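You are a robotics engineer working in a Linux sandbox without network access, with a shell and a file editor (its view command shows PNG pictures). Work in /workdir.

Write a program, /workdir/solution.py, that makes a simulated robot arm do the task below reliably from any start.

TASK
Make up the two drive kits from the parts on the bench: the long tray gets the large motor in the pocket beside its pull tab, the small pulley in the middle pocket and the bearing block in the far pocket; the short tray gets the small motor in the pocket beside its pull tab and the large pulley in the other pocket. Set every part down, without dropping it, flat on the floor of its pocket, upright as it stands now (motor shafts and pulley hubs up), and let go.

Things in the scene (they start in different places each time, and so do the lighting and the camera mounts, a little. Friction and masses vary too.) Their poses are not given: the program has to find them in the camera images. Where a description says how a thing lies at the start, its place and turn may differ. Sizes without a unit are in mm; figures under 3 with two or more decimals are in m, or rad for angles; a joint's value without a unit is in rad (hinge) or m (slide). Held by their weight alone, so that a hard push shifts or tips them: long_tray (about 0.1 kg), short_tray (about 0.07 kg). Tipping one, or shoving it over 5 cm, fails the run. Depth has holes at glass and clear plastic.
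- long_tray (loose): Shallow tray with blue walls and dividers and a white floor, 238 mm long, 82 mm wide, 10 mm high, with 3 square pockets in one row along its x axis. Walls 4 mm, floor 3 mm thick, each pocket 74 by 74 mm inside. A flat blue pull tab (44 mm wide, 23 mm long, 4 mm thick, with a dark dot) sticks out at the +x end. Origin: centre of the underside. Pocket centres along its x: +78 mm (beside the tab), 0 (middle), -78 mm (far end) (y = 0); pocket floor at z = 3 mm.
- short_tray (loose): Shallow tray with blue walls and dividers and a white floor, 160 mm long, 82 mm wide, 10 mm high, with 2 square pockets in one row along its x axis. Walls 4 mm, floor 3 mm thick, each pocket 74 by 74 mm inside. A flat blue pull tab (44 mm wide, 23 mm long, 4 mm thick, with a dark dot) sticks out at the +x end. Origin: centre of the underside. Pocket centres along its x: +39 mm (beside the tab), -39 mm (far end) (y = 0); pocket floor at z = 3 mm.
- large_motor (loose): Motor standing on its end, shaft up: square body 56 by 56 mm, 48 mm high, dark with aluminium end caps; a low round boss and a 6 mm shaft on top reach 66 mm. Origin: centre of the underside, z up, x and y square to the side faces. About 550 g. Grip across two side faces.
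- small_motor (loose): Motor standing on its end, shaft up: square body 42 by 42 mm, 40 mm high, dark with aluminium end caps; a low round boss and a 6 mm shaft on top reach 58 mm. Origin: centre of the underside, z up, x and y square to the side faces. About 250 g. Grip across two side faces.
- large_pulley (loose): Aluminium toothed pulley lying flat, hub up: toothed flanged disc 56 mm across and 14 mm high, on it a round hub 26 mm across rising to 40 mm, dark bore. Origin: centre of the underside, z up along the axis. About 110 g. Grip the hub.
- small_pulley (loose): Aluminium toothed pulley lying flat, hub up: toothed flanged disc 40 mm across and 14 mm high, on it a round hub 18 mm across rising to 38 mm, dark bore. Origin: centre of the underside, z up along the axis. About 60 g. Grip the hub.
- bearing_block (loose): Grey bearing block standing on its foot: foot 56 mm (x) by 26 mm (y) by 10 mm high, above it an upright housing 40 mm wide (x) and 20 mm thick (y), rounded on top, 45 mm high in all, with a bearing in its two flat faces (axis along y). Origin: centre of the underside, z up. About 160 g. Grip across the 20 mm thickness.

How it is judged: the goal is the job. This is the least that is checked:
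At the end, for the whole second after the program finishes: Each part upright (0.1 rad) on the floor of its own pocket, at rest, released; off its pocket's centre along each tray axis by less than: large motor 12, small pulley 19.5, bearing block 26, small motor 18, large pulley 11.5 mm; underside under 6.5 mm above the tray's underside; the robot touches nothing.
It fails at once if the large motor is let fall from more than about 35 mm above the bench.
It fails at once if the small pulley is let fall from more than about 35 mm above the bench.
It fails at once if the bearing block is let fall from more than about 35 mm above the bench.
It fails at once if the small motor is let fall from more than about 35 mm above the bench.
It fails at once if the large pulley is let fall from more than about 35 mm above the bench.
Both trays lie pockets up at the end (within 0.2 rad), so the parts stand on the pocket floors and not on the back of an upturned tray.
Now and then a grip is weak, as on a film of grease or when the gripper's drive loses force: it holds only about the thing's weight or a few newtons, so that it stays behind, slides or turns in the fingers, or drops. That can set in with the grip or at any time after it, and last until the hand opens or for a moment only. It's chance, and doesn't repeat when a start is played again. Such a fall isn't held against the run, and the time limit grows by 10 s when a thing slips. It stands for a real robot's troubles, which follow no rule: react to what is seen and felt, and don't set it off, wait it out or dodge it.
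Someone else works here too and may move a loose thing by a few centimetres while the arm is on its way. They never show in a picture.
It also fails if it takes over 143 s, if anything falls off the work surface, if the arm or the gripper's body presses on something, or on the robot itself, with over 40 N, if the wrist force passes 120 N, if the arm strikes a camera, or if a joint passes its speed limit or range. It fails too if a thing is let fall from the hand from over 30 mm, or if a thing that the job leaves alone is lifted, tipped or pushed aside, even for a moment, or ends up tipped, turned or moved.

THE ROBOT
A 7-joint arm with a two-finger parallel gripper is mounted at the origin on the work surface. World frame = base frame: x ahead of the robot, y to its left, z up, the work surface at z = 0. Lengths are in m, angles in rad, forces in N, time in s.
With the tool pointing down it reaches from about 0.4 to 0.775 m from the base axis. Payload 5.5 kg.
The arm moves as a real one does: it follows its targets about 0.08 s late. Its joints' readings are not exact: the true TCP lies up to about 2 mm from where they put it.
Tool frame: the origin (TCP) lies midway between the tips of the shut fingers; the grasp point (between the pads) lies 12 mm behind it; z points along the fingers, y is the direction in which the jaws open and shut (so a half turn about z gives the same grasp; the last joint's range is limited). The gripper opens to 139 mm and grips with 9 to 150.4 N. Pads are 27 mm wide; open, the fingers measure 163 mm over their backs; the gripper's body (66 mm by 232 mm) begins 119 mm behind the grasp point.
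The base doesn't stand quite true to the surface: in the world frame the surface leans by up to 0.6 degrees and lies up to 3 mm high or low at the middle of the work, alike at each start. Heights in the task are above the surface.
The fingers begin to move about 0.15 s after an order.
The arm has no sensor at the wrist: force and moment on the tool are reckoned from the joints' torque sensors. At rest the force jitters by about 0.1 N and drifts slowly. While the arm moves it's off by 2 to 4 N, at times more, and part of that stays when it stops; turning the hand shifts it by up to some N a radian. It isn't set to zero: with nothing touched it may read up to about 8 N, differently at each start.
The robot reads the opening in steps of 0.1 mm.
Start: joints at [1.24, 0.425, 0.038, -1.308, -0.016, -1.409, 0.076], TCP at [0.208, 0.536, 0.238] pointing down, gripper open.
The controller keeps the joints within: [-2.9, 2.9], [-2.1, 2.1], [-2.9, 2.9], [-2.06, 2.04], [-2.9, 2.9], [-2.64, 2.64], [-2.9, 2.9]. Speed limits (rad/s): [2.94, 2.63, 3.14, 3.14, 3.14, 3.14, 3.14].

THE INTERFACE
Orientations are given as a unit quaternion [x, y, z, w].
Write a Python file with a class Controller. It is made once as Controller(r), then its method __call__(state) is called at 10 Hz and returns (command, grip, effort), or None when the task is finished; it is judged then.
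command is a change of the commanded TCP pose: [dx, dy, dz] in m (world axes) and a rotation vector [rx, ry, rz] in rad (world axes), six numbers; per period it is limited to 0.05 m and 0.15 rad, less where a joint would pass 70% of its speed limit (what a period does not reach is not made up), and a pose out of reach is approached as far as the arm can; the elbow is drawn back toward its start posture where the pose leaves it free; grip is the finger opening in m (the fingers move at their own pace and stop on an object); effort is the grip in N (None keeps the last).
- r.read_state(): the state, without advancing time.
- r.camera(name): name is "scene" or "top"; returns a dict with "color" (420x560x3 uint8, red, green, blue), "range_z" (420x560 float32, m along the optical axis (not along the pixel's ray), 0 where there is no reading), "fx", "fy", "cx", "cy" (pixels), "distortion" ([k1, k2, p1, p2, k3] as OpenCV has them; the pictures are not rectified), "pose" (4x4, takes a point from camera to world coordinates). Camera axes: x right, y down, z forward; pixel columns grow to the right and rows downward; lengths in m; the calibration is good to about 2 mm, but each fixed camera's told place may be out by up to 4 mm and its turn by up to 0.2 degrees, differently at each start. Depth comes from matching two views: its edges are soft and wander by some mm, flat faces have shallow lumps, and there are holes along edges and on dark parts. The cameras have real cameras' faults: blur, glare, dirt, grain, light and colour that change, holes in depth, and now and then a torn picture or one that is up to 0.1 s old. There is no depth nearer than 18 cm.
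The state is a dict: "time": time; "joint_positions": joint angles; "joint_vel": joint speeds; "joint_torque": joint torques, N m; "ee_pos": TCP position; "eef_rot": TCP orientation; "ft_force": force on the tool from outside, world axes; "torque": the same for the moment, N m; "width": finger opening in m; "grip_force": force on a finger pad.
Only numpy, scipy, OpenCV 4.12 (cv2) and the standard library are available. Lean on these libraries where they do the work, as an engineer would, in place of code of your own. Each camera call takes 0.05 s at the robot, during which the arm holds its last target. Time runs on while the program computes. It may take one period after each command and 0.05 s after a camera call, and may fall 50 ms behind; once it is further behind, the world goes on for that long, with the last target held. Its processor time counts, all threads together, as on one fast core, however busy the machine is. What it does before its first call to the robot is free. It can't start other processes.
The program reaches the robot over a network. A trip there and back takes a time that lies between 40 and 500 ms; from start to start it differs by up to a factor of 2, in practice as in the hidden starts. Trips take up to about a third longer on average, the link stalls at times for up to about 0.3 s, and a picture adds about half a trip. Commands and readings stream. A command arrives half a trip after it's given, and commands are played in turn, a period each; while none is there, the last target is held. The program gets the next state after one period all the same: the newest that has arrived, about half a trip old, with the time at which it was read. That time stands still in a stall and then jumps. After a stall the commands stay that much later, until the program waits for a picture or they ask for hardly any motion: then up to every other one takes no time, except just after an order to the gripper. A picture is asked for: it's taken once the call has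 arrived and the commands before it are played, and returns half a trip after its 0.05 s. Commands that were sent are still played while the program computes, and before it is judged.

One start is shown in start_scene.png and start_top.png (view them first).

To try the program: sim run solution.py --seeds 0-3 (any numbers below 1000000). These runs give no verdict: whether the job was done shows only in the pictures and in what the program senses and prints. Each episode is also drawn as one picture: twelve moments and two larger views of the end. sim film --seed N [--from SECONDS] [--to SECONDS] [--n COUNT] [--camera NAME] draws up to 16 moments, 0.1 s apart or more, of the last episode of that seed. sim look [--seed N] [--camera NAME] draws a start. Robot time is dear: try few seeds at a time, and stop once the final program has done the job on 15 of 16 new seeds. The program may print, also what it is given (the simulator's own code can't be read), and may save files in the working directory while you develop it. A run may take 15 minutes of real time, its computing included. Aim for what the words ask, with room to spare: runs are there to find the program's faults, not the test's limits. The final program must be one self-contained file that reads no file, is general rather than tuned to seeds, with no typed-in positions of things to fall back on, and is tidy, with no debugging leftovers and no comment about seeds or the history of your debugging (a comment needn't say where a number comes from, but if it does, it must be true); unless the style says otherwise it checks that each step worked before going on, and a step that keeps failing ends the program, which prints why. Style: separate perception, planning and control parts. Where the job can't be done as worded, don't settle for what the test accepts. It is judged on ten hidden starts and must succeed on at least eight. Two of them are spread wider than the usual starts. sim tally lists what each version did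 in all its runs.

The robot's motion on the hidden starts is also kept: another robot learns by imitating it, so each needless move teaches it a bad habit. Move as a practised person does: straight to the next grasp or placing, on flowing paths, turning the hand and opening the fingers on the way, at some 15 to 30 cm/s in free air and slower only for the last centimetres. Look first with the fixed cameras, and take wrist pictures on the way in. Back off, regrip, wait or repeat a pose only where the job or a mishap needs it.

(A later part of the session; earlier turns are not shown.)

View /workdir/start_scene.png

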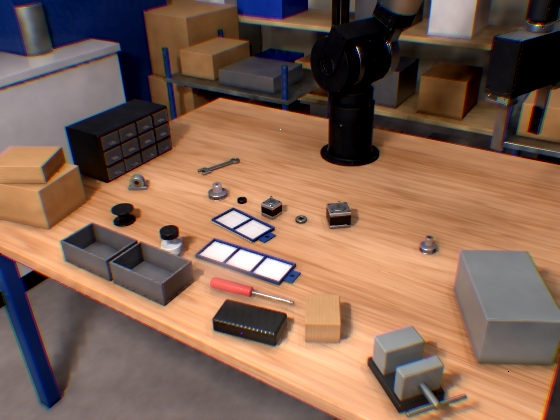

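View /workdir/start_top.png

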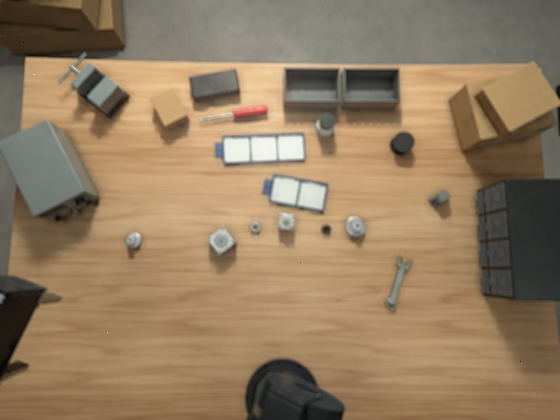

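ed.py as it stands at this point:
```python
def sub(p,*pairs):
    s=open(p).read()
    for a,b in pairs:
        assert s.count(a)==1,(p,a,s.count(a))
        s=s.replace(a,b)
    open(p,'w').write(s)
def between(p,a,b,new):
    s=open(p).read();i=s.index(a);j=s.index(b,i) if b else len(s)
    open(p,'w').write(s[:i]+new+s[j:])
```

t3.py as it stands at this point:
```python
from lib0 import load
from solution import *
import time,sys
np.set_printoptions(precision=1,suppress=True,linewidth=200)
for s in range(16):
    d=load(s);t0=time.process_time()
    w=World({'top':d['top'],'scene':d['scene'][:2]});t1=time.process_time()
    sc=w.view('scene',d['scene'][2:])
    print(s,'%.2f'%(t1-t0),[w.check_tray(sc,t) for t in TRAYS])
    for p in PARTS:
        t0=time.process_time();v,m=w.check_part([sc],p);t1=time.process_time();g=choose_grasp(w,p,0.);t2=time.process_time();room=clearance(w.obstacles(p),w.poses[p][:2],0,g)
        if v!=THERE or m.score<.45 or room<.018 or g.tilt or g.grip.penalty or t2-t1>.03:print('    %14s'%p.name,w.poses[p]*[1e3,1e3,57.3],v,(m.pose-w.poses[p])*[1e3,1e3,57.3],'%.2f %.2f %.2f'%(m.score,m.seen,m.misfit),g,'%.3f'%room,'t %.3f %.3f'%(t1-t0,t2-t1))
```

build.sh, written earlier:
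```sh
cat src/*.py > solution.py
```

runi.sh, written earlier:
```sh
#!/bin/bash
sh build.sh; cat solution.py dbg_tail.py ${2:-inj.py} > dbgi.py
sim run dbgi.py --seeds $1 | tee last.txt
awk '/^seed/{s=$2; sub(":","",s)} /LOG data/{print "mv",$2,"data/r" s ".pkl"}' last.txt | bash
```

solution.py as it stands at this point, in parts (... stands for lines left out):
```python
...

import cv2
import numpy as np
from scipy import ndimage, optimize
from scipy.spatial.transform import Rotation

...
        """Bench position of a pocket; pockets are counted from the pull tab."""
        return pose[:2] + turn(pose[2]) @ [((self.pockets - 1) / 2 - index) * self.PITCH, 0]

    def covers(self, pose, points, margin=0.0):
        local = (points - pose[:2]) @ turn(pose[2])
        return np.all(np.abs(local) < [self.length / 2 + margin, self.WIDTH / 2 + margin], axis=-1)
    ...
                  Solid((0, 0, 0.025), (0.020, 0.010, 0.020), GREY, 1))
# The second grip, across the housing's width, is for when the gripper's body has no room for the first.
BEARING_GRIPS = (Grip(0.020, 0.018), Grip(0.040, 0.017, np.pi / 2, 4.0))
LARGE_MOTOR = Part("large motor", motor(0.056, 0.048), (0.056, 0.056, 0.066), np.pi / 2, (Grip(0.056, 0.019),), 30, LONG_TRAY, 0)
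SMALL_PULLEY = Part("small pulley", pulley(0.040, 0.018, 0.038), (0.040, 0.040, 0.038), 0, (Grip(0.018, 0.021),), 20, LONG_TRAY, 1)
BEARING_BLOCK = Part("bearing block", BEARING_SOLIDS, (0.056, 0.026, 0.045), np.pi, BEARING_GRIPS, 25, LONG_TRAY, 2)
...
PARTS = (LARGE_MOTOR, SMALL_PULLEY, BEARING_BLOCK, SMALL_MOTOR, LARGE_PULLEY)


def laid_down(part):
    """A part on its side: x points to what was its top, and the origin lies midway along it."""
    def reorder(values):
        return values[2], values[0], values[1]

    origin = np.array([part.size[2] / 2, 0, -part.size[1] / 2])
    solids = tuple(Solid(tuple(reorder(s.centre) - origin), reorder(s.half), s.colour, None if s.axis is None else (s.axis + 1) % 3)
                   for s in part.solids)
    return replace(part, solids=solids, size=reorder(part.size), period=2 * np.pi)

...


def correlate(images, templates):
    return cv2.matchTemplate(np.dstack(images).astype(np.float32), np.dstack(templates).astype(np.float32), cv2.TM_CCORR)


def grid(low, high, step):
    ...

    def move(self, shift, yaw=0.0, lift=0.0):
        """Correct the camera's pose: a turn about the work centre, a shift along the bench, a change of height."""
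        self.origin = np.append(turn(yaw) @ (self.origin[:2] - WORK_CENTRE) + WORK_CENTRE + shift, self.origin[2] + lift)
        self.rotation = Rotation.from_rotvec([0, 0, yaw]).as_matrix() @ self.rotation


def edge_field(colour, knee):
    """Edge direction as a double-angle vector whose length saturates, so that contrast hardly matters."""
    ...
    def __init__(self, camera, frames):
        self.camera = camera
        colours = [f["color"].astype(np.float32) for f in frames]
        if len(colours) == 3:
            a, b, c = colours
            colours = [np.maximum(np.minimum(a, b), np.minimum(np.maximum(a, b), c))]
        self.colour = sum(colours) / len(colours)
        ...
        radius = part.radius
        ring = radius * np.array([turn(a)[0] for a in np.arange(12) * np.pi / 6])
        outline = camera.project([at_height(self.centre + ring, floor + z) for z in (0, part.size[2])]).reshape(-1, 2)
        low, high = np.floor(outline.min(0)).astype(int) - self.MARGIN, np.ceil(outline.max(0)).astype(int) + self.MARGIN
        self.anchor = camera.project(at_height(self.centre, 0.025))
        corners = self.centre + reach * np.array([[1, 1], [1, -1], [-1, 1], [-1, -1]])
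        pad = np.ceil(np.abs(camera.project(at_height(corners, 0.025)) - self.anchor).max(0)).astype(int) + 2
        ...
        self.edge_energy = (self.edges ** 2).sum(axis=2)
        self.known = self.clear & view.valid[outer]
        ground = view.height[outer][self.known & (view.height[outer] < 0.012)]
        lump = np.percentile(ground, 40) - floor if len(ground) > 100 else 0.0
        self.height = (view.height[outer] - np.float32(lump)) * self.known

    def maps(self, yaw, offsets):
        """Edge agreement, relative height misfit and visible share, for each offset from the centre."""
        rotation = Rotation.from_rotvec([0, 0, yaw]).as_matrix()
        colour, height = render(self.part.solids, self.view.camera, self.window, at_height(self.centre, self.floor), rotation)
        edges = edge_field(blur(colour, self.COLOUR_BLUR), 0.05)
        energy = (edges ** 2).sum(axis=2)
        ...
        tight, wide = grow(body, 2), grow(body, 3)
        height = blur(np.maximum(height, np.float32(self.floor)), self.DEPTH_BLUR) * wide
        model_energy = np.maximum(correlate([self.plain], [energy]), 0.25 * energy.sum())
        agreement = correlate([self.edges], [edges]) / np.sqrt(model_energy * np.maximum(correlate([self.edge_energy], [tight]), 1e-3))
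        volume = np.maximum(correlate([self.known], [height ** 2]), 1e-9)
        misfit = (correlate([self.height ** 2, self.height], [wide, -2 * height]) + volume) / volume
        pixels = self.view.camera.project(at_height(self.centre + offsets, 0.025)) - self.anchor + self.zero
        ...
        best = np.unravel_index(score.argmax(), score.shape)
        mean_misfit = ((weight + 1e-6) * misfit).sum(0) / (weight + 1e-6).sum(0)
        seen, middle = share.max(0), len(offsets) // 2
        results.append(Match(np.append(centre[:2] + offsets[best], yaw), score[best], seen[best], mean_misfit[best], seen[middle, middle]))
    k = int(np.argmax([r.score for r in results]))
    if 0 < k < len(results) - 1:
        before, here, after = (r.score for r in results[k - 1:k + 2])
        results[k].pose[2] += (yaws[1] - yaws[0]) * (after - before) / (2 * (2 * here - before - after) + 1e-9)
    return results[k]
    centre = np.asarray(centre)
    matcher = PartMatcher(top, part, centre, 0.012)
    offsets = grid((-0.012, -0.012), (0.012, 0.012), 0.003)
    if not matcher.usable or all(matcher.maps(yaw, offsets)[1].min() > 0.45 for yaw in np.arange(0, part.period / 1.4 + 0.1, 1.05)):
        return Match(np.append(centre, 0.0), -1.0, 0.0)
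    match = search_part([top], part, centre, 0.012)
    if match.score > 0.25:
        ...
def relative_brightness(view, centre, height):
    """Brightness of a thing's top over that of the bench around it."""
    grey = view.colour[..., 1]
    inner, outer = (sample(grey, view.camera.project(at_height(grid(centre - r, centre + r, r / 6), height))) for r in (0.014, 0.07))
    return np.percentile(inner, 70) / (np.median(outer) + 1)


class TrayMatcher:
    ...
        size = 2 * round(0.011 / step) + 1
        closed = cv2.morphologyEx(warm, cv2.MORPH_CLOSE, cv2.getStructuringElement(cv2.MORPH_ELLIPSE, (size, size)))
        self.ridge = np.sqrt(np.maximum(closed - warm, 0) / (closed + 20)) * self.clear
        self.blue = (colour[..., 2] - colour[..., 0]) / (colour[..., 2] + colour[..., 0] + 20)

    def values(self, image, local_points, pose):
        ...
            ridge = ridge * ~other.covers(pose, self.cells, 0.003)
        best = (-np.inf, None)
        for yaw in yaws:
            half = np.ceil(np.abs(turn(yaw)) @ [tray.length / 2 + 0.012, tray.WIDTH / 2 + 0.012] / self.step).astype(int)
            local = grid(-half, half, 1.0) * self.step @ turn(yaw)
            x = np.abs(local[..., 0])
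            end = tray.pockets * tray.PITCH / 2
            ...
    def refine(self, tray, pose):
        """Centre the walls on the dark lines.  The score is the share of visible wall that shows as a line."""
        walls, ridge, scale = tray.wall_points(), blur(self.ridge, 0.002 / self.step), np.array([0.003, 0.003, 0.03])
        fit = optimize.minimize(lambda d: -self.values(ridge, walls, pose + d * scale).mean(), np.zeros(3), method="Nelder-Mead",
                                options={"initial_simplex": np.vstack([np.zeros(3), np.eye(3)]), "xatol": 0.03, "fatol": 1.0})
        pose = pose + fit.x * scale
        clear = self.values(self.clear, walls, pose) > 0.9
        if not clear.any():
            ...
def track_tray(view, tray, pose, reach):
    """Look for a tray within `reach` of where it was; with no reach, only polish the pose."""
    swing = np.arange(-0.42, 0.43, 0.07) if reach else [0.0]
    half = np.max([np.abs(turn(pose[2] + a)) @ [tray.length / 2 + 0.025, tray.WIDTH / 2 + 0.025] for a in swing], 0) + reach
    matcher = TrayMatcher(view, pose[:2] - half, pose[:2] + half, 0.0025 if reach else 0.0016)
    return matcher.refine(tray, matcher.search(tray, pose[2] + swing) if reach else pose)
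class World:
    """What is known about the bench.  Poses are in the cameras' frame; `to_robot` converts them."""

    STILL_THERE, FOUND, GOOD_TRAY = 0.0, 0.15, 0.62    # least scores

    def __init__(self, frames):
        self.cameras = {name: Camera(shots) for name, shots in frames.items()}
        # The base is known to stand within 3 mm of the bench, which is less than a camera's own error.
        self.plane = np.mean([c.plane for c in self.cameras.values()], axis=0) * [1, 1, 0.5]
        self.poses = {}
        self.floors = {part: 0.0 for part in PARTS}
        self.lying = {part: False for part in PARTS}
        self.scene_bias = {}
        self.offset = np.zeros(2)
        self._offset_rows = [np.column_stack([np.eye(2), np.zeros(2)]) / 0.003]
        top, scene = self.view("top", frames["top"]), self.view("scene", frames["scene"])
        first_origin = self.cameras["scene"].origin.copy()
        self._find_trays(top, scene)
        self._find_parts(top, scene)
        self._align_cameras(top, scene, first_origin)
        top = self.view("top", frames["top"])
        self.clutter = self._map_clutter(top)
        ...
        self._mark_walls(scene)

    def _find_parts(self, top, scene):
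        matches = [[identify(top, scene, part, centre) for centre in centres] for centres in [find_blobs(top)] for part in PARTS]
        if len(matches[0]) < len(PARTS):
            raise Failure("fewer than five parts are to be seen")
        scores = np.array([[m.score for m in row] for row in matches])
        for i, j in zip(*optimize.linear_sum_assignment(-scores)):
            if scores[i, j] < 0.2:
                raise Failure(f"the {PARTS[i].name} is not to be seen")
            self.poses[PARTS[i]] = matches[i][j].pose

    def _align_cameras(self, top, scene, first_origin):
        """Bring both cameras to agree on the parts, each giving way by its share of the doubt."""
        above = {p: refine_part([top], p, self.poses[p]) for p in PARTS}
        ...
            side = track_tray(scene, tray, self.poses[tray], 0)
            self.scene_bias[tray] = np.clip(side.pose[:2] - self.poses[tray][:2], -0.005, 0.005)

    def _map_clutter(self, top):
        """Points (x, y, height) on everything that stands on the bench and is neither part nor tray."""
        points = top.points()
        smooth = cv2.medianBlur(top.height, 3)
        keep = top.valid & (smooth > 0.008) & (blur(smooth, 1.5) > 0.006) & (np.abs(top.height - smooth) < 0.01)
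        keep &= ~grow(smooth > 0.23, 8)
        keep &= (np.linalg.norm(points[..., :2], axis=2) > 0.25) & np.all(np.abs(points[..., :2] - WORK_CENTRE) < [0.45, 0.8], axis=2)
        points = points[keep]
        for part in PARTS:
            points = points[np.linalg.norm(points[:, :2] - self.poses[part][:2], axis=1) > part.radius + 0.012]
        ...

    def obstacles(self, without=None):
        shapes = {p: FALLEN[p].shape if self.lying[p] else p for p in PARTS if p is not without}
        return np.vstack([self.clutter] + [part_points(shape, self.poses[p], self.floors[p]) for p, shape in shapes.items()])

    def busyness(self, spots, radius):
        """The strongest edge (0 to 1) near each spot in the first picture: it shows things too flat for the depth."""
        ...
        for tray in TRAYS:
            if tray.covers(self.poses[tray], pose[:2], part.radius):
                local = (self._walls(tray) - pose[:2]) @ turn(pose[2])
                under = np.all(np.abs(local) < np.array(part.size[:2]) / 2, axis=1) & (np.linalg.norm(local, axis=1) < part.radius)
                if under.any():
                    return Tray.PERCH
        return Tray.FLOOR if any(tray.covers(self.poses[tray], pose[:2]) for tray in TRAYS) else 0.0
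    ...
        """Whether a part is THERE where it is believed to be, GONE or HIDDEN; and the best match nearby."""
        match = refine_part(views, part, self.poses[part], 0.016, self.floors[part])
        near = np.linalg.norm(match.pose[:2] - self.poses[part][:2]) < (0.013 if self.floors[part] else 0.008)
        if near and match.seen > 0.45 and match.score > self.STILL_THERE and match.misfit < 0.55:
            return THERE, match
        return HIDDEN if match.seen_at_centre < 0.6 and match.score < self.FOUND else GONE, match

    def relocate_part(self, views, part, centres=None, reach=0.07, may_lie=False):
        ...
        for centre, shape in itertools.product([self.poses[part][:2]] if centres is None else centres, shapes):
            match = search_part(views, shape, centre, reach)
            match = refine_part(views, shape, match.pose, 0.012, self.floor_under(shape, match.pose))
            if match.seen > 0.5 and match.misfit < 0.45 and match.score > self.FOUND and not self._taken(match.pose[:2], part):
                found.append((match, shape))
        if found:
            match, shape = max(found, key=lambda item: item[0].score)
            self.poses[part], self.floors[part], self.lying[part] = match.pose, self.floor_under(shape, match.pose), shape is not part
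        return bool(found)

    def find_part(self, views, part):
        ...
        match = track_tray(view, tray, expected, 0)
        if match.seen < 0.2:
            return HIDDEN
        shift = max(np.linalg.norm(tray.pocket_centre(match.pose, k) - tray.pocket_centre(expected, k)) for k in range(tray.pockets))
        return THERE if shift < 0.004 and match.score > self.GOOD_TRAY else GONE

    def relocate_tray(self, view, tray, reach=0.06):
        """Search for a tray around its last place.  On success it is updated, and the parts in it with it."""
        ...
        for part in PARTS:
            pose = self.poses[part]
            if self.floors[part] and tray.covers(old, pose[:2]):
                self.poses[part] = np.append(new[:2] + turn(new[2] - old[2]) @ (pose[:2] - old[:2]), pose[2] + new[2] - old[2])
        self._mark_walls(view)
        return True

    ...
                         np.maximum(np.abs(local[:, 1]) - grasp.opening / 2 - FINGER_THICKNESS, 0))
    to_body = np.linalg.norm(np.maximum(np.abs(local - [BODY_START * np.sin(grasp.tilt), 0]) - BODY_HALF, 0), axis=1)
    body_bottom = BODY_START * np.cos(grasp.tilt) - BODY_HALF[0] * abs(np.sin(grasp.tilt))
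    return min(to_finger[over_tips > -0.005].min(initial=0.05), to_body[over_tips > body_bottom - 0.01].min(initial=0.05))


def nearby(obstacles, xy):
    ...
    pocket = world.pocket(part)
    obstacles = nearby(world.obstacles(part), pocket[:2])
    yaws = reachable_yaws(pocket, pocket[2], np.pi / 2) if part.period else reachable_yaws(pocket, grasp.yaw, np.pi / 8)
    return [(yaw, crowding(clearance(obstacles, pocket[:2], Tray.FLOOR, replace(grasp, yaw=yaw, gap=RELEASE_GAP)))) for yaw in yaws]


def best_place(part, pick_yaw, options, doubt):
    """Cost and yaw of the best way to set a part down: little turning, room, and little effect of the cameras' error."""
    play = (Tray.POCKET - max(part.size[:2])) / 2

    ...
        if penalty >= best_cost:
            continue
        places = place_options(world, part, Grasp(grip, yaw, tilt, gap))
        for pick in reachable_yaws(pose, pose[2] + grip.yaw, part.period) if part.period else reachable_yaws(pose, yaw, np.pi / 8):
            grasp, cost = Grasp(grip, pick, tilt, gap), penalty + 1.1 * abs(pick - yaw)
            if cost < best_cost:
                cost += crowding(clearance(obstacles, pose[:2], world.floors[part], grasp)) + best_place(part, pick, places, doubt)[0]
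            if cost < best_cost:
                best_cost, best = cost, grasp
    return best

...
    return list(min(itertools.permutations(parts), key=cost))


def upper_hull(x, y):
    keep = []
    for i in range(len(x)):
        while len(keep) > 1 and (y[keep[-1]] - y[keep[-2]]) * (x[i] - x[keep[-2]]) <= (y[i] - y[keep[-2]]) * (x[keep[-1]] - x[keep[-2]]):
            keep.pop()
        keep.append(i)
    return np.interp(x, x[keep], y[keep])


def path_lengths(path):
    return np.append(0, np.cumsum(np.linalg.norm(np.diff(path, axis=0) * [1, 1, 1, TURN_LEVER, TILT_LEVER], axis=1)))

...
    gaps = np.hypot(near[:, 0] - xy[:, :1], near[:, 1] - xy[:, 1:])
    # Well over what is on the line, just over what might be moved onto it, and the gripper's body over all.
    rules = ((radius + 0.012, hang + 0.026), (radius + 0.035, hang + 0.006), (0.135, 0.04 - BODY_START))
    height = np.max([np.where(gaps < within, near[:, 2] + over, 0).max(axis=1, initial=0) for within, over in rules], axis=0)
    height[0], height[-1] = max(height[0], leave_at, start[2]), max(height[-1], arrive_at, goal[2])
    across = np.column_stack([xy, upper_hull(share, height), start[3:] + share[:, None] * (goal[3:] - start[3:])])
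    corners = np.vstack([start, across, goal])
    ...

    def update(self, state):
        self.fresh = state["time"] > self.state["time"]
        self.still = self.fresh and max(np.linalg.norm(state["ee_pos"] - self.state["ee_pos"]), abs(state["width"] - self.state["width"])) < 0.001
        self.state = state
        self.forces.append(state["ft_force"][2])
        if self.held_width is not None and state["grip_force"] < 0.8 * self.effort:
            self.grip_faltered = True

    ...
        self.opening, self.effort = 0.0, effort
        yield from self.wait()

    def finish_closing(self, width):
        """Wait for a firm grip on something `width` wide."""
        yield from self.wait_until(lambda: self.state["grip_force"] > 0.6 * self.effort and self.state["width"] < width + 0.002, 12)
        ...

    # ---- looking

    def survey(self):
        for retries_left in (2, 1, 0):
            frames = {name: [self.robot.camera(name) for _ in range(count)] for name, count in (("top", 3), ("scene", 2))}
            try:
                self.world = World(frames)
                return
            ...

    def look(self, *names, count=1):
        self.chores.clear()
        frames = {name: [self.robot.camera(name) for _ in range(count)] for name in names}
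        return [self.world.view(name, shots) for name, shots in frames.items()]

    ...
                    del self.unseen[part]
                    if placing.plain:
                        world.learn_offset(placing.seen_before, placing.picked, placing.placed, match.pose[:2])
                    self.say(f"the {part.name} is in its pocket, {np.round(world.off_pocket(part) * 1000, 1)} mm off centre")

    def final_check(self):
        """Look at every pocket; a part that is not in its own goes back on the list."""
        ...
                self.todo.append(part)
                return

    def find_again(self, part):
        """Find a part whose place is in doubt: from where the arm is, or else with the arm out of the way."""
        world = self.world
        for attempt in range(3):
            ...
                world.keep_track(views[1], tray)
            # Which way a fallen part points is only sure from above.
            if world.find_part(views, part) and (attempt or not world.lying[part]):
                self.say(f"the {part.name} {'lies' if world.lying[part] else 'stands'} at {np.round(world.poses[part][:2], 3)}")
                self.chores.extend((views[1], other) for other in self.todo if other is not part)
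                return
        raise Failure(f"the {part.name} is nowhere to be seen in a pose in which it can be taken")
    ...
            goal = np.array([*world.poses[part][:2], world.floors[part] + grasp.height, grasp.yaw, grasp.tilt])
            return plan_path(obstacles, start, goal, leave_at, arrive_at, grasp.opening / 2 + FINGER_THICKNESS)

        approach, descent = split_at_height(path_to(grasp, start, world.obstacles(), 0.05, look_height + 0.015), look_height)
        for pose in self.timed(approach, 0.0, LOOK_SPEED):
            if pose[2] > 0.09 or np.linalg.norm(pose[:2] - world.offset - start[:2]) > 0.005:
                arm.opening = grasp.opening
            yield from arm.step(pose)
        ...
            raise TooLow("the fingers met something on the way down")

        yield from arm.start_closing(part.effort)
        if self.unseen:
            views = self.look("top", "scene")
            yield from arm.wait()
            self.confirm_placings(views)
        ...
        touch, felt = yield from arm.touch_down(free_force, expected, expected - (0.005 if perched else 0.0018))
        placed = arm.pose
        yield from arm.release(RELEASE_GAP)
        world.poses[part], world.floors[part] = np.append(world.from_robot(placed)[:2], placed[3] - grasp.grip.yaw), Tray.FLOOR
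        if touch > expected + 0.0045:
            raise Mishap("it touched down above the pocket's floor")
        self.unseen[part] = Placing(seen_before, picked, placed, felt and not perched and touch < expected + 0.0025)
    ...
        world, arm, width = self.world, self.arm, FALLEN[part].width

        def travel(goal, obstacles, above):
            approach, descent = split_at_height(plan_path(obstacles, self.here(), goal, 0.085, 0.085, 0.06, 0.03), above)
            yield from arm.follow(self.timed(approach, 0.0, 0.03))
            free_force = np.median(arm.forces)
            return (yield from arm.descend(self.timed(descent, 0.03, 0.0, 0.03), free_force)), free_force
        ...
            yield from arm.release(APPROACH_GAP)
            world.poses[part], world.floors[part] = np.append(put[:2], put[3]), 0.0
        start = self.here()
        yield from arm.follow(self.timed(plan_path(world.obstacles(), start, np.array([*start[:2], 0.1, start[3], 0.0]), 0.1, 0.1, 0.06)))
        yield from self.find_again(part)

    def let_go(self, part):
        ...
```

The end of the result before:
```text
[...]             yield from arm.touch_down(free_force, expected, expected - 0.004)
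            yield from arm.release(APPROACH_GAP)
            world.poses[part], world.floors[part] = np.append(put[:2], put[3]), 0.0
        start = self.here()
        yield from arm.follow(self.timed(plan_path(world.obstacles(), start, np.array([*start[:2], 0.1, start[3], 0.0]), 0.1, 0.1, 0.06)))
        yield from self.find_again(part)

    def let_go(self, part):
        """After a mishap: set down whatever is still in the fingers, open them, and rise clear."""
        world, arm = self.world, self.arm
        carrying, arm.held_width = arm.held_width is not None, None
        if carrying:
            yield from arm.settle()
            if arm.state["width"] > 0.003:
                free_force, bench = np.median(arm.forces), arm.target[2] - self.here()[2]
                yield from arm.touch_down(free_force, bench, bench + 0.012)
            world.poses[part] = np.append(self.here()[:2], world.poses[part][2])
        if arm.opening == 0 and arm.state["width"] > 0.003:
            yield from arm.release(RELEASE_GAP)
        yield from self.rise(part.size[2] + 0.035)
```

```bash
cd /workdir; python3 - <<'E'
from ed import *
between('src/a_head.py','LARGE_MOTOR = ','def laid_down','''LARGE_MOTOR = Part("large motor", motor(0.056, 0.048), (0.056, 0.056, 0.066), period=np.pi / 2,
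                   grips=(Grip(0.056, 0.019),), effort=30, tray=LONG_TRAY, pocket=0)
SMALL_PULLEY = Part("small pulley", pulley(0.040, 0.018, 0.038), (0.040, 0.040, 0.038), period=0,
                    grips=(Grip(0.018, 0.021),), effort=20, tray=LONG_TRAY, pocket=1)
BEARING_BLOCK = Part("bearing block", BEARING_SOLIDS, (0.056, 0.026, 0.045), period=np.pi,
                     grips=BEARING_GRIPS, effort=25, tray=LONG_TRAY, pocket=2)
SMALL_MOTOR = Part("small motor", motor(0.042, 0.040), (0.042, 0.042, 0.058), period=np.pi / 2,
                   grips=(Grip(0.042, 0.017),), effort=25, tray=SHORT_TRAY, pocket=0)
LARGE_PULLEY = Part("large pulley", pulley(0.056, 0.026, 0.040), (0.056, 0.056, 0.040), period=0,
                    grips=(Grip(0.026, 0.022),), effort=22, tray=SHORT_TRAY, pocket=1)
PARTS = (LARGE_MOTOR, SMALL_PULLEY, BEARING_BLOCK, SMALL_MOTOR, LARGE_PULLEY)


''')
sub('src/a_head.py',('''s.colour, None if s.axis is None else (s.axis + 1) % 3)
                   for s in part.solids)''','''s.colour,
                         None if s.axis is None else (s.axis + 1) % 3) for s in part.solids)'''))
sub('src/b_perc.py',
('''    return cv2.matchTemplate(np.dstack(images).astype(np.float32), np.dstack(templates).astype(np.float32), cv2.TM_CCORR)
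''','''    """Sum of the cross-correlations of each image with its template."""
    image, template = (np.dstack(layers).astype(np.float32) for layers in (images, templates))
    return cv2.matchTemplate(image, template, cv2.TM_CCORR)
'''),
('''        self.origin = np.append(turn(yaw) @ (self.origin[:2] - WORK_CENTRE) + WORK_CENTRE + shift, self.origin[2] + lift)
''','''        xy = turn(yaw) @ (self.origin[:2] - WORK_CENTRE) + WORK_CENTRE + shift
        self.origin = np.append(xy, self.origin[2] + lift)
'''),
('''        low, high = np.floor(outline.min(0)).astype(int) - self.MARGIN, np.ceil(outline.max(0)).astype(int) + self.MARGIN
''','''        low = np.floor(outline.min(0)).astype(int) - self.MARGIN
        high = np.ceil(outline.max(0)).astype(int) + self.MARGIN
'''),
('''        rotation = Rotation.from_rotvec([0, 0, yaw]).as_matrix()
        colour, height = render(self.part.solids, self.view.camera, self.window, at_height(self.centre, self.floor), rotation)
''','''        position, rotation = at_height(self.centre, self.floor), Rotation.from_rotvec([0, 0, yaw]).as_matrix()
        colour, height = render(self.part.solids, self.view.camera, self.window, position, rotation)
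'''),
('''        agreement = correlate([self.edges], [edges]) / np.sqrt(model_energy * np.maximum(correlate([self.edge_energy], [tight]), 1e-3))
''','''        picture_energy = np.maximum(correlate([self.edge_energy], [tight]), 1e-3)
        agreement = correlate([self.edges], [edges]) / np.sqrt(model_energy * picture_energy)
'''),
('''        results.append(Match(np.append(centre[:2] + offsets[best], yaw), score[best], seen[best], mean_misfit[best], seen[middle, middle]))
''','''        pose = np.append(centre[:2] + offsets[best], yaw)
        results.append(Match(pose, score[best], seen[best], mean_misfit[best], seen[middle, middle]))
'''),
('''    if not matcher.usable or all(matcher.maps(yaw, offsets)[1].min() > 0.45 for yaw in np.arange(0, part.period / 1.4 + 0.1, 1.05)):
''','''    rough_yaws = np.arange(0, max(part.period, 0.1), 1.05)
    if not matcher.usable or all(matcher.maps(yaw, offsets)[1].min() > 0.45 for yaw in rough_yaws):
'''),
('''    inner, outer = (sample(grey, view.camera.project(at_height(grid(centre - r, centre + r, r / 6), height))) for r in (0.014, 0.07))
''','''    inner, outer = (sample(grey, view.camera.project(at_height(grid(centre - r, centre + r, r / 6), height)))
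                    for r in (0.014, 0.07))
'''),
('''            half = np.ceil(np.abs(turn(yaw)) @ [tray.length / 2 + 0.012, tray.WIDTH / 2 + 0.012] / self.step).astype(int)
''','''            half = np.ceil(tray.half_extent(yaw, 0.012) / self.step).astype(int)
'''),
('''        fit = optimize.minimize(lambda d: -self.values(ridge, walls, pose + d * scale).mean(), np.zeros(3), method="Nelder-Mead",
                                options={"initial_simplex": np.vstack([np.zeros(3), np.eye(3)]), "xatol": 0.03, "fatol": 1.0})
''','''        options = {"initial_simplex": np.vstack([np.zeros(3), np.eye(3)]), "xatol": 0.03, "fatol": 1.0}
        fit = optimize.minimize(lambda d: -self.values(ridge, walls, pose + d * scale).mean(), np.zeros(3),
                                method="Nelder-Mead", options=options)
'''),
('''np.max([np.abs(turn(pose[2] + a)) @ [tray.length / 2 + 0.025, tray.WIDTH / 2 + 0.025] for a in swing], 0) + reach''','''np.max([tray.half_extent(pose[2] + a, 0.025) for a in swing], axis=0) + reach'''),
('''        if len(colours) == 3:
''','''        if len(colours) == 3:    # the median leaves out a torn frame
'''),
('''        lump = np.percentile''','''        # Flat faces have shallow lumps in the depth, so heights are taken against the ground nearby.
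        lump = np.percentile'''),
('''    if 0 < k < len(results) - 1:
''','''    if 0 < k < len(results) - 1:    # the top of a parabola through the three best yaws
'''),
('''        self.blue = (colour[..., 2]''','''        self.blue = (colour[..., 2]'''))
sub('src/a_head.py',('''    def covers(''','''    def half_extent(self, yaw, margin):
        """Half the size, along the bench's axes, of the box around the tray and a margin."""
        return np.abs(turn(yaw)) @ [self.length / 2 + margin, self.WIDTH / 2 + margin]

    def covers('''))
between('src/c_world.py','    def _align_cameras','    def _map_clutter','''    def _align_cameras(self, top, scene, told_origin):
        """Bring the scene camera to agree with the top one on the parts, then let both give way to each other."""
        above = {p: refine_part([top], p, self.poses[p]) for p in PARTS}
        aside = {p: refine_part([scene], p, above[p].pose, 0.007) for p in PARTS}
        eye = scene.camera.origin
        sight = WORK_CENTRE - eye[:2]
        # Linear equations for the shift at the work centre, the turn and the lift; the first four keep them small.
        rows = [np.column_stack([np.diag(1 / np.array([0.003, 0.003, 0.003, 0.004])), np.zeros(4)])]
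        for part in PARTS:
            if aside[part].seen > 0.7 and aside[part].score > 0.4:
                x, y = aside[part].pose[:2] - WORK_CENTRE
                gap = (above[part].pose - aside[part].pose)[:2]
                rows.append(np.column_stack([np.eye(2), [-y, x], [x / eye[2], y / eye[2]], gap]) / 0.0015)
        rows = np.vstack(rows)
        fit = optimize.least_squares(lambda v: rows[:, :4] @ v - rows[:, 4], np.zeros(4), loss="soft_l1").x
        shift, yaw, lift = fit[:2], fit[2], fit[3]
        disagreement = (eye - told_origin)[:2] + shift
        scene.camera.move(shift - lift * sight / eye[2], yaw, lift)
        # The scene camera counts for less along its slanting line of sight than across it.
        common = -0.5 * disagreement + 0.2 * (disagreement @ sight) * sight / (sight @ sight)
        for camera in self.cameras.values():
            camera.move(common)
        for part in PARTS:
            self.poses[part] = refine_part([top, scene], part, above[part].pose + [*common, 0], 0.003).pose
        for tray in TRAYS:
            self.poses[tray] = self.poses[tray] + [*common, 0]
            side = track_tray(scene, tray, self.poses[tray], 0)
            self.scene_bias[tray] = np.clip(side.pose[:2] - self.poses[tray][:2], -0.005, 0.005)

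''')
sub('src/c_world.py',
('''        # The base is known to stand within 3 mm of the bench, which is less than a camera's own error.
''','''        # The bench lies within 3 mm of z = 0, about as much as the cameras err: its height gets half the weight.
'''),
('''        self.poses = {}
        self.floors = {part: 0.0 for part in PARTS}
        self.lying = {part: False for part in PARTS}
        self.scene_bias = {}
        self.offset = np.zeros(2)
''','''        self.poses = {}
        self.floors = {part: 0.0 for part in PARTS}     # height of what each part stands on
        self.lying = {part: False for part in PARTS}
        self.scene_bias = {}                            # how far off the scene camera sees each tray
        self.offset = np.zeros(2)                       # from the cameras' frame to the robot's
'''),
('''        first_origin = self.cameras''','''        told_origin = self.cameras'''),("(top, scene, first_origin)","(top, scene, told_origin)"),
('''        matches = [[identify(top, scene, part, centre) for centre in centres] for centres in [find_blobs(top)] for part in PARTS]
        if len(matches[0]) < len(PARTS):
            raise Failure("fewer than five parts are to be seen")
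''','''        centres = find_blobs(top)
        if len(centres) < len(PARTS):
            raise Failure("fewer than five parts are to be seen")
        matches = [[identify(top, scene, part, centre) for centre in centres] for part in PARTS]
'''),
('''        keep &= ~grow(smooth > 0.23, 8)
        keep &= (np.linalg.norm(points[..., :2], axis=2) > 0.25) & np.all(np.abs(points[..., :2] - WORK_CENTRE) < [0.45, 0.8], axis=2)
''','''        keep &= ~grow(smooth > 0.23, 8) & (np.linalg.norm(points[..., :2], axis=2) > 0.25)    # not the robot
        keep &= np.all(np.abs(points[..., :2] - WORK_CENTRE) < [0.45, 0.8], axis=2)
'''),
('''        return np.vstack([self.clutter] + [part_points(shape, self.poses[p], self.floors[p]) for p, shape in shapes.items()])
''','''        covers = [part_points(shape, self.poses[p], self.floors[p]) for p, shape in shapes.items()]
        return np.vstack([self.clutter, *covers])
'''),
('''                under = np.all(np.abs(local) < np.array(part.size[:2]) / 2, axis=1) & (np.linalg.norm(local, axis=1) < part.radius)
                if under.any():''','''                in_box = np.all(np.abs(local) < np.array(part.size[:2]) / 2, axis=1)
                if np.any(in_box & (np.linalg.norm(local, axis=1) < part.radius)):'''),
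('''            if match.seen > 0.5 and match.misfit < 0.45 and match.score > self.FOUND and not self._taken(match.pose[:2], part):
''','''            fits = match.seen > 0.5 and match.misfit < 0.45 and match.score > self.FOUND
            if fits and not self._taken(match.pose[:2], part):
'''),
('''            self.poses[part], self.floors[part], self.lying[part] = match.pose, self.floor_under(shape, match.pose), shape is not part
''','''            self.poses[part], self.floors[part] = match.pose, self.floor_under(shape, match.pose)
            self.lying[part] = shape is not part
'''),
('''        shift = max(np.linalg.norm(tray.pocket_centre(match.pose, k) - tray.pocket_centre(expected, k)) for k in range(tray.pockets))
''','''        shift = max(np.linalg.norm(tray.pocket_centre(match.pose, k) - tray.pocket_centre(expected, k))
                    for k in range(tray.pockets))
'''),
('''                self.poses[part] = np.append(new[:2] + turn(new[2] - old[2]) @ (pose[:2] - old[:2]), pose[2] + new[2] - old[2])
''','''                swing = new[2] - old[2]
                self.poses[part] = np.append(new[:2] + turn(swing) @ (pose[:2] - old[:2]), pose[2] + swing)
'''),
('''    STILL_THERE, FOUND, GOOD_TRAY = 0.0, 0.15, 0.62    # least scores
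''','''    STILL_THERE, FOUND, UPRIGHT, GOOD_TRAY = 0.0, 0.15, 0.3, 0.62    # least scores
'''),
('''        if near and match.seen > 0.45 and match.score > self.STILL_THERE and''','''        least = self.UPRIGHT if part in FALLEN and self.floors[part] == Tray.FLOOR else self.STILL_THERE
        if near and match.seen > 0.45 and match.score > least and'''),
("and match.score < self.FOUND else GONE","and (near or match.score < self.FOUND) else GONE"))
sub('src/d_plan.py',
('''    return min(to_finger[over_tips > -0.005].min(initial=0.05), to_body[over_tips > body_bottom - 0.01].min(initial=0.05))
''','''    return np.append(to_finger[over_tips > -0.005], to_body[over_tips > body_bottom - 0.01]).min(initial=0.05)
'''),
('''    return [(yaw, crowding(clearance(obstacles, pocket[:2], Tray.FLOOR, replace(grasp, yaw=yaw, gap=RELEASE_GAP)))) for yaw in yaws]
''','''    released = (replace(grasp, yaw=yaw, gap=RELEASE_GAP) for yaw in yaws)
    return [(hand.yaw, crowding(clearance(obstacles, pocket[:2], Tray.FLOOR, hand))) for hand in released]
'''),
("Cost and yaw of the best way to set a part down: little turning, room, and little effect of the cameras' error.","Cost and yaw of the best way to set a part down: little turning, room, little effect of the cameras' error."),
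('''        for pick in reachable_yaws(pose, pose[2] + grip.yaw, part.period) if part.period else reachable_yaws(pose, yaw, np.pi / 8):
''','''        for pick in reachable_yaws(pose, pose[2] + grip.yaw if part.period else yaw, part.period or np.pi / 8):
'''),
('''                cost += crowding(clearance(obstacles, pose[:2], world.floors[part], grasp)) + best_place(part, pick, places, doubt)[0]
''','''                cost += crowding(clearance(obstacles, pose[:2], world.floors[part], grasp))
                cost += best_place(part, pick, places, doubt)[0]
'''),
('''    height = np.max([np.where(gaps < within, near[:, 2] + over, 0).max(axis=1, initial=0) for within, over in rules], axis=0)
''','''    height = np.hstack([np.where(gaps < within, near[:, 2] + over, 0) for within, over in rules]).max(axis=1, initial=0)
'''))
between('src/d_plan.py','def upper_hull','def path_lengths','''def upper_hull(x, y):
    """The lowest arch without dips that lies on or over the points (x, y)."""
    points = np.column_stack([np.append(x, x[[0, -1]]), np.append(y, [-1, -1])])
    corners = sorted(k for k in spatial.ConvexHull(points).vertices if k < len(x))
    return np.interp(x, x[corners], y[corners])


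''')
sub('src/a_head.py',("import ndimage, optimize","import ndimage, optimize, spatial"))
sub('src/e_ctrl.py',
('''        self.still = self.fresh and max(np.linalg.norm(state["ee_pos"] - self.state["ee_pos"]), abs(state["width"] - self.state["width"])) < 0.001
''','''        moved = max(np.linalg.norm(state["ee_pos"] - self.state["ee_pos"]), abs(state["width"] - self.state["width"]))
        self.still = self.fresh and moved < 0.001
'''),
('''            frames = {name: [self.robot.camera(name) for _ in range(count)] for name, count in (("top", 3), ("scene", 2))}
''','''            frames = {"top": self.frames("top", 3), "scene": self.frames("scene", 2)}
'''),
('''    def survey(self):
''','''    def frames(self, name, count):
        return [self.robot.camera(name) for _ in range(count)]

    def survey(self):
'''),
("{name: [self.robot.camera(name) for _ in range(count)] for name in names}","{name: self.frames(name, count) for name in names}"),
('''                    self.say(f"the {part.name} is in its pocket, {np.round(world.off_pocket(part) * 1000, 1)} mm off centre")
''','''                    off_centre = np.linalg.norm(world.off_pocket(part))
                    self.say(f"the {part.name} is in its pocket, {off_centre * 1000:.0f} mm off centre")
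'''),
('''                self.say(f"the {part.name} {'lies' if world.lying[part] else 'stands'} at {np.round(world.poses[part][:2], 3)}")
''','''                self.say(f"the {part.name} is found {'lying' if world.lying[part] else 'standing'}")
'''),
('''        approach, descent = split_at_height(path_to(grasp, start, world.obstacles(), 0.05, look_height + 0.015), look_height)
        for pose in self.timed(approach, 0.0, LOOK_SPEED):
''','''        path = path_to(grasp, start, world.obstacles(), 0.05, look_height + 0.015)
        approach, descent = split_at_height(path, look_height)
        for pose in self.timed(approach, 0.0, LOOK_SPEED):
            # The fingers take their new opening once they are clear of the last part.
'''),
('''        world.poses[part], world.floors[part] = np.append(world.from_robot(placed)[:2], placed[3] - grasp.grip.yaw), Tray.FLOOR
''','''        world.poses[part] = np.append(world.from_robot(placed)[:2], placed[3] - grasp.grip.yaw)
        world.floors[part] = Tray.FLOOR
'''),
('''            approach, descent = split_at_height(plan_path(obstacles, self.here(), goal, 0.085, 0.085, 0.06, 0.03), above)
''','''            path = plan_path(obstacles, self.here(), goal, 0.085, 0.085, radius=0.06, hang=0.03)
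            approach, descent = split_at_height(path, above)
'''),
('''        yield from arm.follow(self.timed(plan_path(world.obstacles(), start, np.array([*start[:2], 0.1, start[3], 0.0]), 0.1, 0.1, 0.06)))
''','''        upright = np.array([*start[:2], 0.1, start[3], 0.0])
        yield from arm.follow(self.timed(plan_path(world.obstacles(), start, upright, 0.1, 0.1, radius=0.06)))
'''),
('''        if self.unseen:
            views''','''        if self.unseen:    # the arm stands anyway while the fingers close
            views'''),
('''    def find_again(self, part):
''','''    def find_again(self, part):
'''))
between('src/e_ctrl.py','    def finish_closing','class Controller','''    @property
    def squeeze(self):
        """The grip force as a share of the one asked for."""
        return self.state["grip_force"] / self.effort

    def finish_closing(self, width):
        """Wait for a firm grip on something `width` wide."""
        yield from self.wait_until(lambda: self.squeeze > 0.6 and self.state["width"] < width + 0.002, 12)
        reached = self.state["width"]
        if abs(reached - width) > 0.002:
            raise (TooLow if reached > width else Mishap)(f"the fingers closed to {reached * 1000:.1f} mm")
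        if self.squeeze < 0.6:
            raise Mishap("the grip is weak")
        self.held_width, self.grip_faltered = reached, False

    def release(self, gap):
        """Stop pressing down and open the fingers by `gap` on each side."""
        width = self.state["width"]
        self.held_width, self.opening = None, width + 2 * gap
        yield from self.step(self.at_z(max(self.target[2], self.pose[2] + 0.0005)))
        if not (yield from self.wait_until(lambda: self.state["width"] > width + 0.0003 and self.squeeze < 0.3)):
            raise Failure("the fingers do not open")


''')
sub('src/e_ctrl.py',('state["grip_force"] < 0.8 * self.effort','self.squeeze < 0.8'))
E
sh build.sh; awk 'length>120{print FILENAME":"FNR": "$0}' solution.py; OMP_NUM_THREADS=1 python3 t3.py | cut -c1-150
cat > inj2.py <<'E'

_CC=Controller
class Controller(_CC):
    stay=None;n=0
    def pick(s,part):
        if s.tries[part]==1 and part is not LARGE_MOTOR:
            a=len(s.todo)*1.3;s.world.poses[part]=s.world.poses[part]+[.028*np.cos(a),.028*np.sin(a),.3];print('   FAKE MOVE',part.name)
        g=yield from super().pick(part)
        if s.tries[part]==1 and part in(LARGE_MOTOR,SMALL_MOTOR): s.stay=part;s.w=s.arm.held_width;print('   STAY')
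        if part in(LARGE_PULLEY,BEARING_BLOCK):
            t=part.tray;s.saved={p:s.world.poses[p].copy() for p in PARTS if p.tray is t and s.world.floors[p] and p is not part}
            s.world.poses[t]=s.world.poses[t]+[-.02,.018,.12];print('   FAKE MOVE',t.name)
        return g
    def place(s,part,g):
        yield from super().place(part,g)
        s.world.poses.update(getattr(s,'saved',{}));s.saved={}
    def __call__(s,st):
        out=super().__call__(st)
        if out is not None and s.stay:
            if s.arm.target[2]<s.stay.size[2]-.022: return out[0],s.w+.0015,out[2]
            s.stay=None
        return out
E
./runi.sh 15,16 inj2.py
```

```text
0 0.91 ['there', 'there']
1 0.97 ['there', 'there']
     bearing block [ 411.9 -431.1   -7.7] there [0.7 2.  3.8] 0.68 1.00 0.10 Grasp(grip=Grip(width=0.04, height=0.017, yaw=1.5707963267948966, penalty
2 1.20 ['there', 'there']
3 1.00 ['there', 'there']
     bearing block [ 461.3 -461.    63.5] there [ 0.   0.  -5.7] 0.68 1.00 0.10 Grasp(grip=Grip(width=0.02, height=0.018, yaw=0.0, penalty=0.0), yaw=n
4 1.05 ['there', 'there']
      small pulley [ 356.1 -233.7    0. ] there [0. 0. 0.] 0.23 1.00 0.20 Grasp(grip=Grip(width=0.018, height=0.021, yaw=0.0, penalty=0.0), yaw=np.flo
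5 1.09 ['there', 'there']
6 0.92 ['there', 'there']
      small pulley [348.2 258.    0. ] there [0.7 0.7 0. ] 0.41 1.00 0.16 Grasp(grip=Grip(width=0.018, height=0.021, yaw=0.0, penalty=0.0), yaw=np.flo
7 0.91 ['there', 'there']
8 0.99 ['there', 'there']
     bearing block [ 367.6 -232.6   29.2] there [ 5.3  5.3 -0.8] 0.55 1.00 0.16 Grasp(grip=Grip(width=0.02, height=0.018, yaw=0.0, penalty=0.0), yaw=n
9 1.00 ['there', 'there']
10 1.08 ['there', 'there']
11 0.96 ['there', 'there']
      small pulley [ 428.2 -100.8    0. ] there [-0.7 -0.   0. ] 0.26 1.00 0.36 Grasp(grip=Grip(width=0.018, height=0.021, yaw=0.0, penalty=0.0), yaw=
12 0.92 ['there', 'there']
13 1.00 ['there', 'there']
14 0.94 ['there', 'there']
15 1.01 ['there', 'there']
seed 15: ran (52.33 s, 2.49 s of it while the program computed)
  peaks (forces smoothed over 0.04 s; joint_speed as a share of its limit): {'wrist_N': 23.71, 'joint_speed': 0.34}
  printed:
       tray long tray 0 [-0.2 -0.1 -0.1] 0.78 seen 1.00
       FAKE MOVE bearing block
       check bearing block gone 1 [-16.   -2.  -11.4] 0.41 seen 0.97 mis 0.14
       check bearing block gone 1 [-16.     -2.667 -11.4  ] 0.29 seen 0.98 mis 0.22
      4.5 s: the bearing block has moved
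       FAKE MOVE long tray
       tray long tray 0 [ 19.6 -18.   -6.2] 0.98 seen 0.95
       tray long tray 0 [ 19.9 -18.1  -6.1] 0.99 seen 0.93
      7.9 s: the long tray has moved
       tray long tray 0.06 [ 19.4 -18.7  -6.2] 0.99 seen 0.93
       touch 1.0 True
       FAKE MOVE small pulley
       check small pulley gone 1 [-16.   16.  -17.1] -0.04 seen 0.98 mis 0.49
       check small pulley gone 1 [-16.   16.  -17.1] -0.40 seen 0.97 mis 0.87
     11.3 s: small pulley: it is no longer where it was
     12.3 s: the small pulley is found standing
       offset [ 0.371 -4.265] yaws -15 7
     14.6 s: the bearing block is in its pocket, 7 mm off centre
       touch -0.6 True
       FAKE MOVE small motor
       check small motor gone 1 [ 16.     15.333 -11.4  ] 0.44 seen 1.00 mis 0.06
       check small motor gone 1 [ 16.     15.333 -11.4  ] 0.45 seen 1.00 mis 0.04
     19.3 s: the small motor has moved
       offset [ 0.373 -4.275] yaws 7 7
     21.4 s: the small pulley is in its pocket, 6 mm off centre
       STAY
     22.1 s: small motor: it slipped in the fingers
     22.9 s: the small motor is found standing
       touch -0.4 True
       offset [ 0.351 -4.11 ] yaws 11 7
     33.2 s: the small motor is in its pocket, 0 mm off centre
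       STAY
     33.9 s: large motor: it slipped in the fingers
     34.7 s: the large motor is found standing
       touch 0.3 True
       FAKE MOVE large pulley
       check large pulley gone 1 [  2.  -16.  -17.1] 0.22 seen 0.85 mis 0.27
       check large pulley gone 1 [  2.  -16.  -17.1] 0.12 seen 0.83 mis 0.37
     43.2 s: the large pulley has moved
       offset [ 0.34  -4.112] yaws -54 -83
     44.7 s: the large motor is in its pocket, 0 mm off centre
       FAKE MOVE short tray
       tray short tray 0 [ 20.9 -18.3  -6.4] 0.99 seen 0.74
       tray short tray 0 [ 20.4 -18.3  -6.5] 0.98 seen 0.72
     46.1 s: the short tray has moved
       tray short tray 0.06 [ 20.1 -19.2  -6.4] 0.98 seen 0.72
       touch 0.5 True
       offset [ 1.35  -3.998] yaws -83 -83
     50.1 s: the large pulley is in its pocket, 4 mm off centre
     50.1 s: both kits are made up
    LOG data/run_1799217178988640.pkl
seed 16: ran (51.98 s, 2.41 s of it while the program computed)
  peaks (forces smoothed over 0.04 s; joint_speed as a share of its limit): {'wrist_N': 19.66, 'joint_speed': 0.4}; upsets: ['large_motor was moved 20 mm at 2.2 s']
  printed:
       check large motor gone 1 [16.    -3.333  0.304] 0.66 seen 1.00 mis 0.02
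       check large motor gone 1 [16.    -3.333 -0.429] 0.67 seen 1.00 mis 0.03
      3.1 s: the large motor has moved
       STAY
      5.3 s: large motor: it slipped in the fingers
      6.3 s: the large motor is found standing
       touch -0.2 True
       FAKE MOVE bearing block
       check bearing block gone 1 [-16.   16.  -11.4] 0.60 seen 1.00 mis 0.08
       check bearing block gone 1 [-16.   16.  -11.4] 0.53 seen 1.00 mis 0.15
     16.1 s: the bearing block has moved
       offset [ 0.051 -2.001] yaws 37 -2
     17.9 s: the large motor is in its pocket, 4 mm off centre
       FAKE MOVE long tray
       tray long tray 0 [ 20.7 -18.1  -6.7] 0.96 seen 0.54
       tray long tray 0 [ 20.5 -18.1  -6.7] 0.96 seen 0.53
     19.4 s: the long tray has moved
       tray long tray 0.06 [ 19.3 -19.5  -6.6] 0.97 seen 0.52
       touch 0.1 True
       FAKE MOVE small pulley
       check small pulley gone 1 [ 16.   16.  -17.1] 0.44 seen 1.00 mis 0.17
       check small pulley gone 1 [ 16.   16.  -17.1] 0.28 seen 1.00 mis 0.26
     26.7 s: the small pulley has moved
       offset [ 0.003 -2.002] yaws 61 88
     28.1 s: the bearing block is in its pocket, 2 mm off centre
       touch -0.3 True
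       FAKE MOVE small motor
       check small motor gone 1 [ 16.  -16.  -11.4] 0.41 seen 0.97 mis 0.12
       check small motor gone 1 [ 16.  -16.  -11.4] 0.36 seen 0.97 mis 0.13
     32.7 s: the small motor has moved
       offset [ 0.013 -2.002] yaws 88 88
     34.5 s: the small pulley is in its pocket, 1 mm off centre
       STAY
     35.2 s: small motor: it slipped in the fingers
     36.0 s: the small motor is found standing
       touch 0.1 True
       FAKE MOVE large pulley
       check large pulley gone 1 [  6.  -16.  -17.1] 0.24 seen 0.76 mis 0.18
       check large pulley gone 1 [  7.333 -16.    -17.1  ] 0.13 seen 0.79 mis 0.29
     43.8 s: the large pulley has moved
       offset [-0.126 -2.022] yaws 114 95
     45.1 s: the small motor is in its pocket, 1 mm off centre
       FAKE MOVE short tray
       tray short tray 0 [ 20.3 -17.8  -5.7] 0.99 seen 0.66
       tray short tray 0 [ 20.3 -18.3  -6. ] 0.98 seen 0.67
     46.2 s: the short tray has moved
       tray short tray 0.06 [ 19.  -18.9  -6. ] 0.98 seen 0.67
       touch 0.1 True
       offset [ 0.022 -1.993] yaws 95 95
     49.9 s: the large pulley is in its pocket, 0 mm off centre
     49.9 s: both kits are made up
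    LOG data/run_1799217178460811.pkl
seed 15 drawn, picture: /workdir/pics/film_40_15.png
seed 16 drawn, picture: /workdir/pics/film_40_16.png
2 run
```

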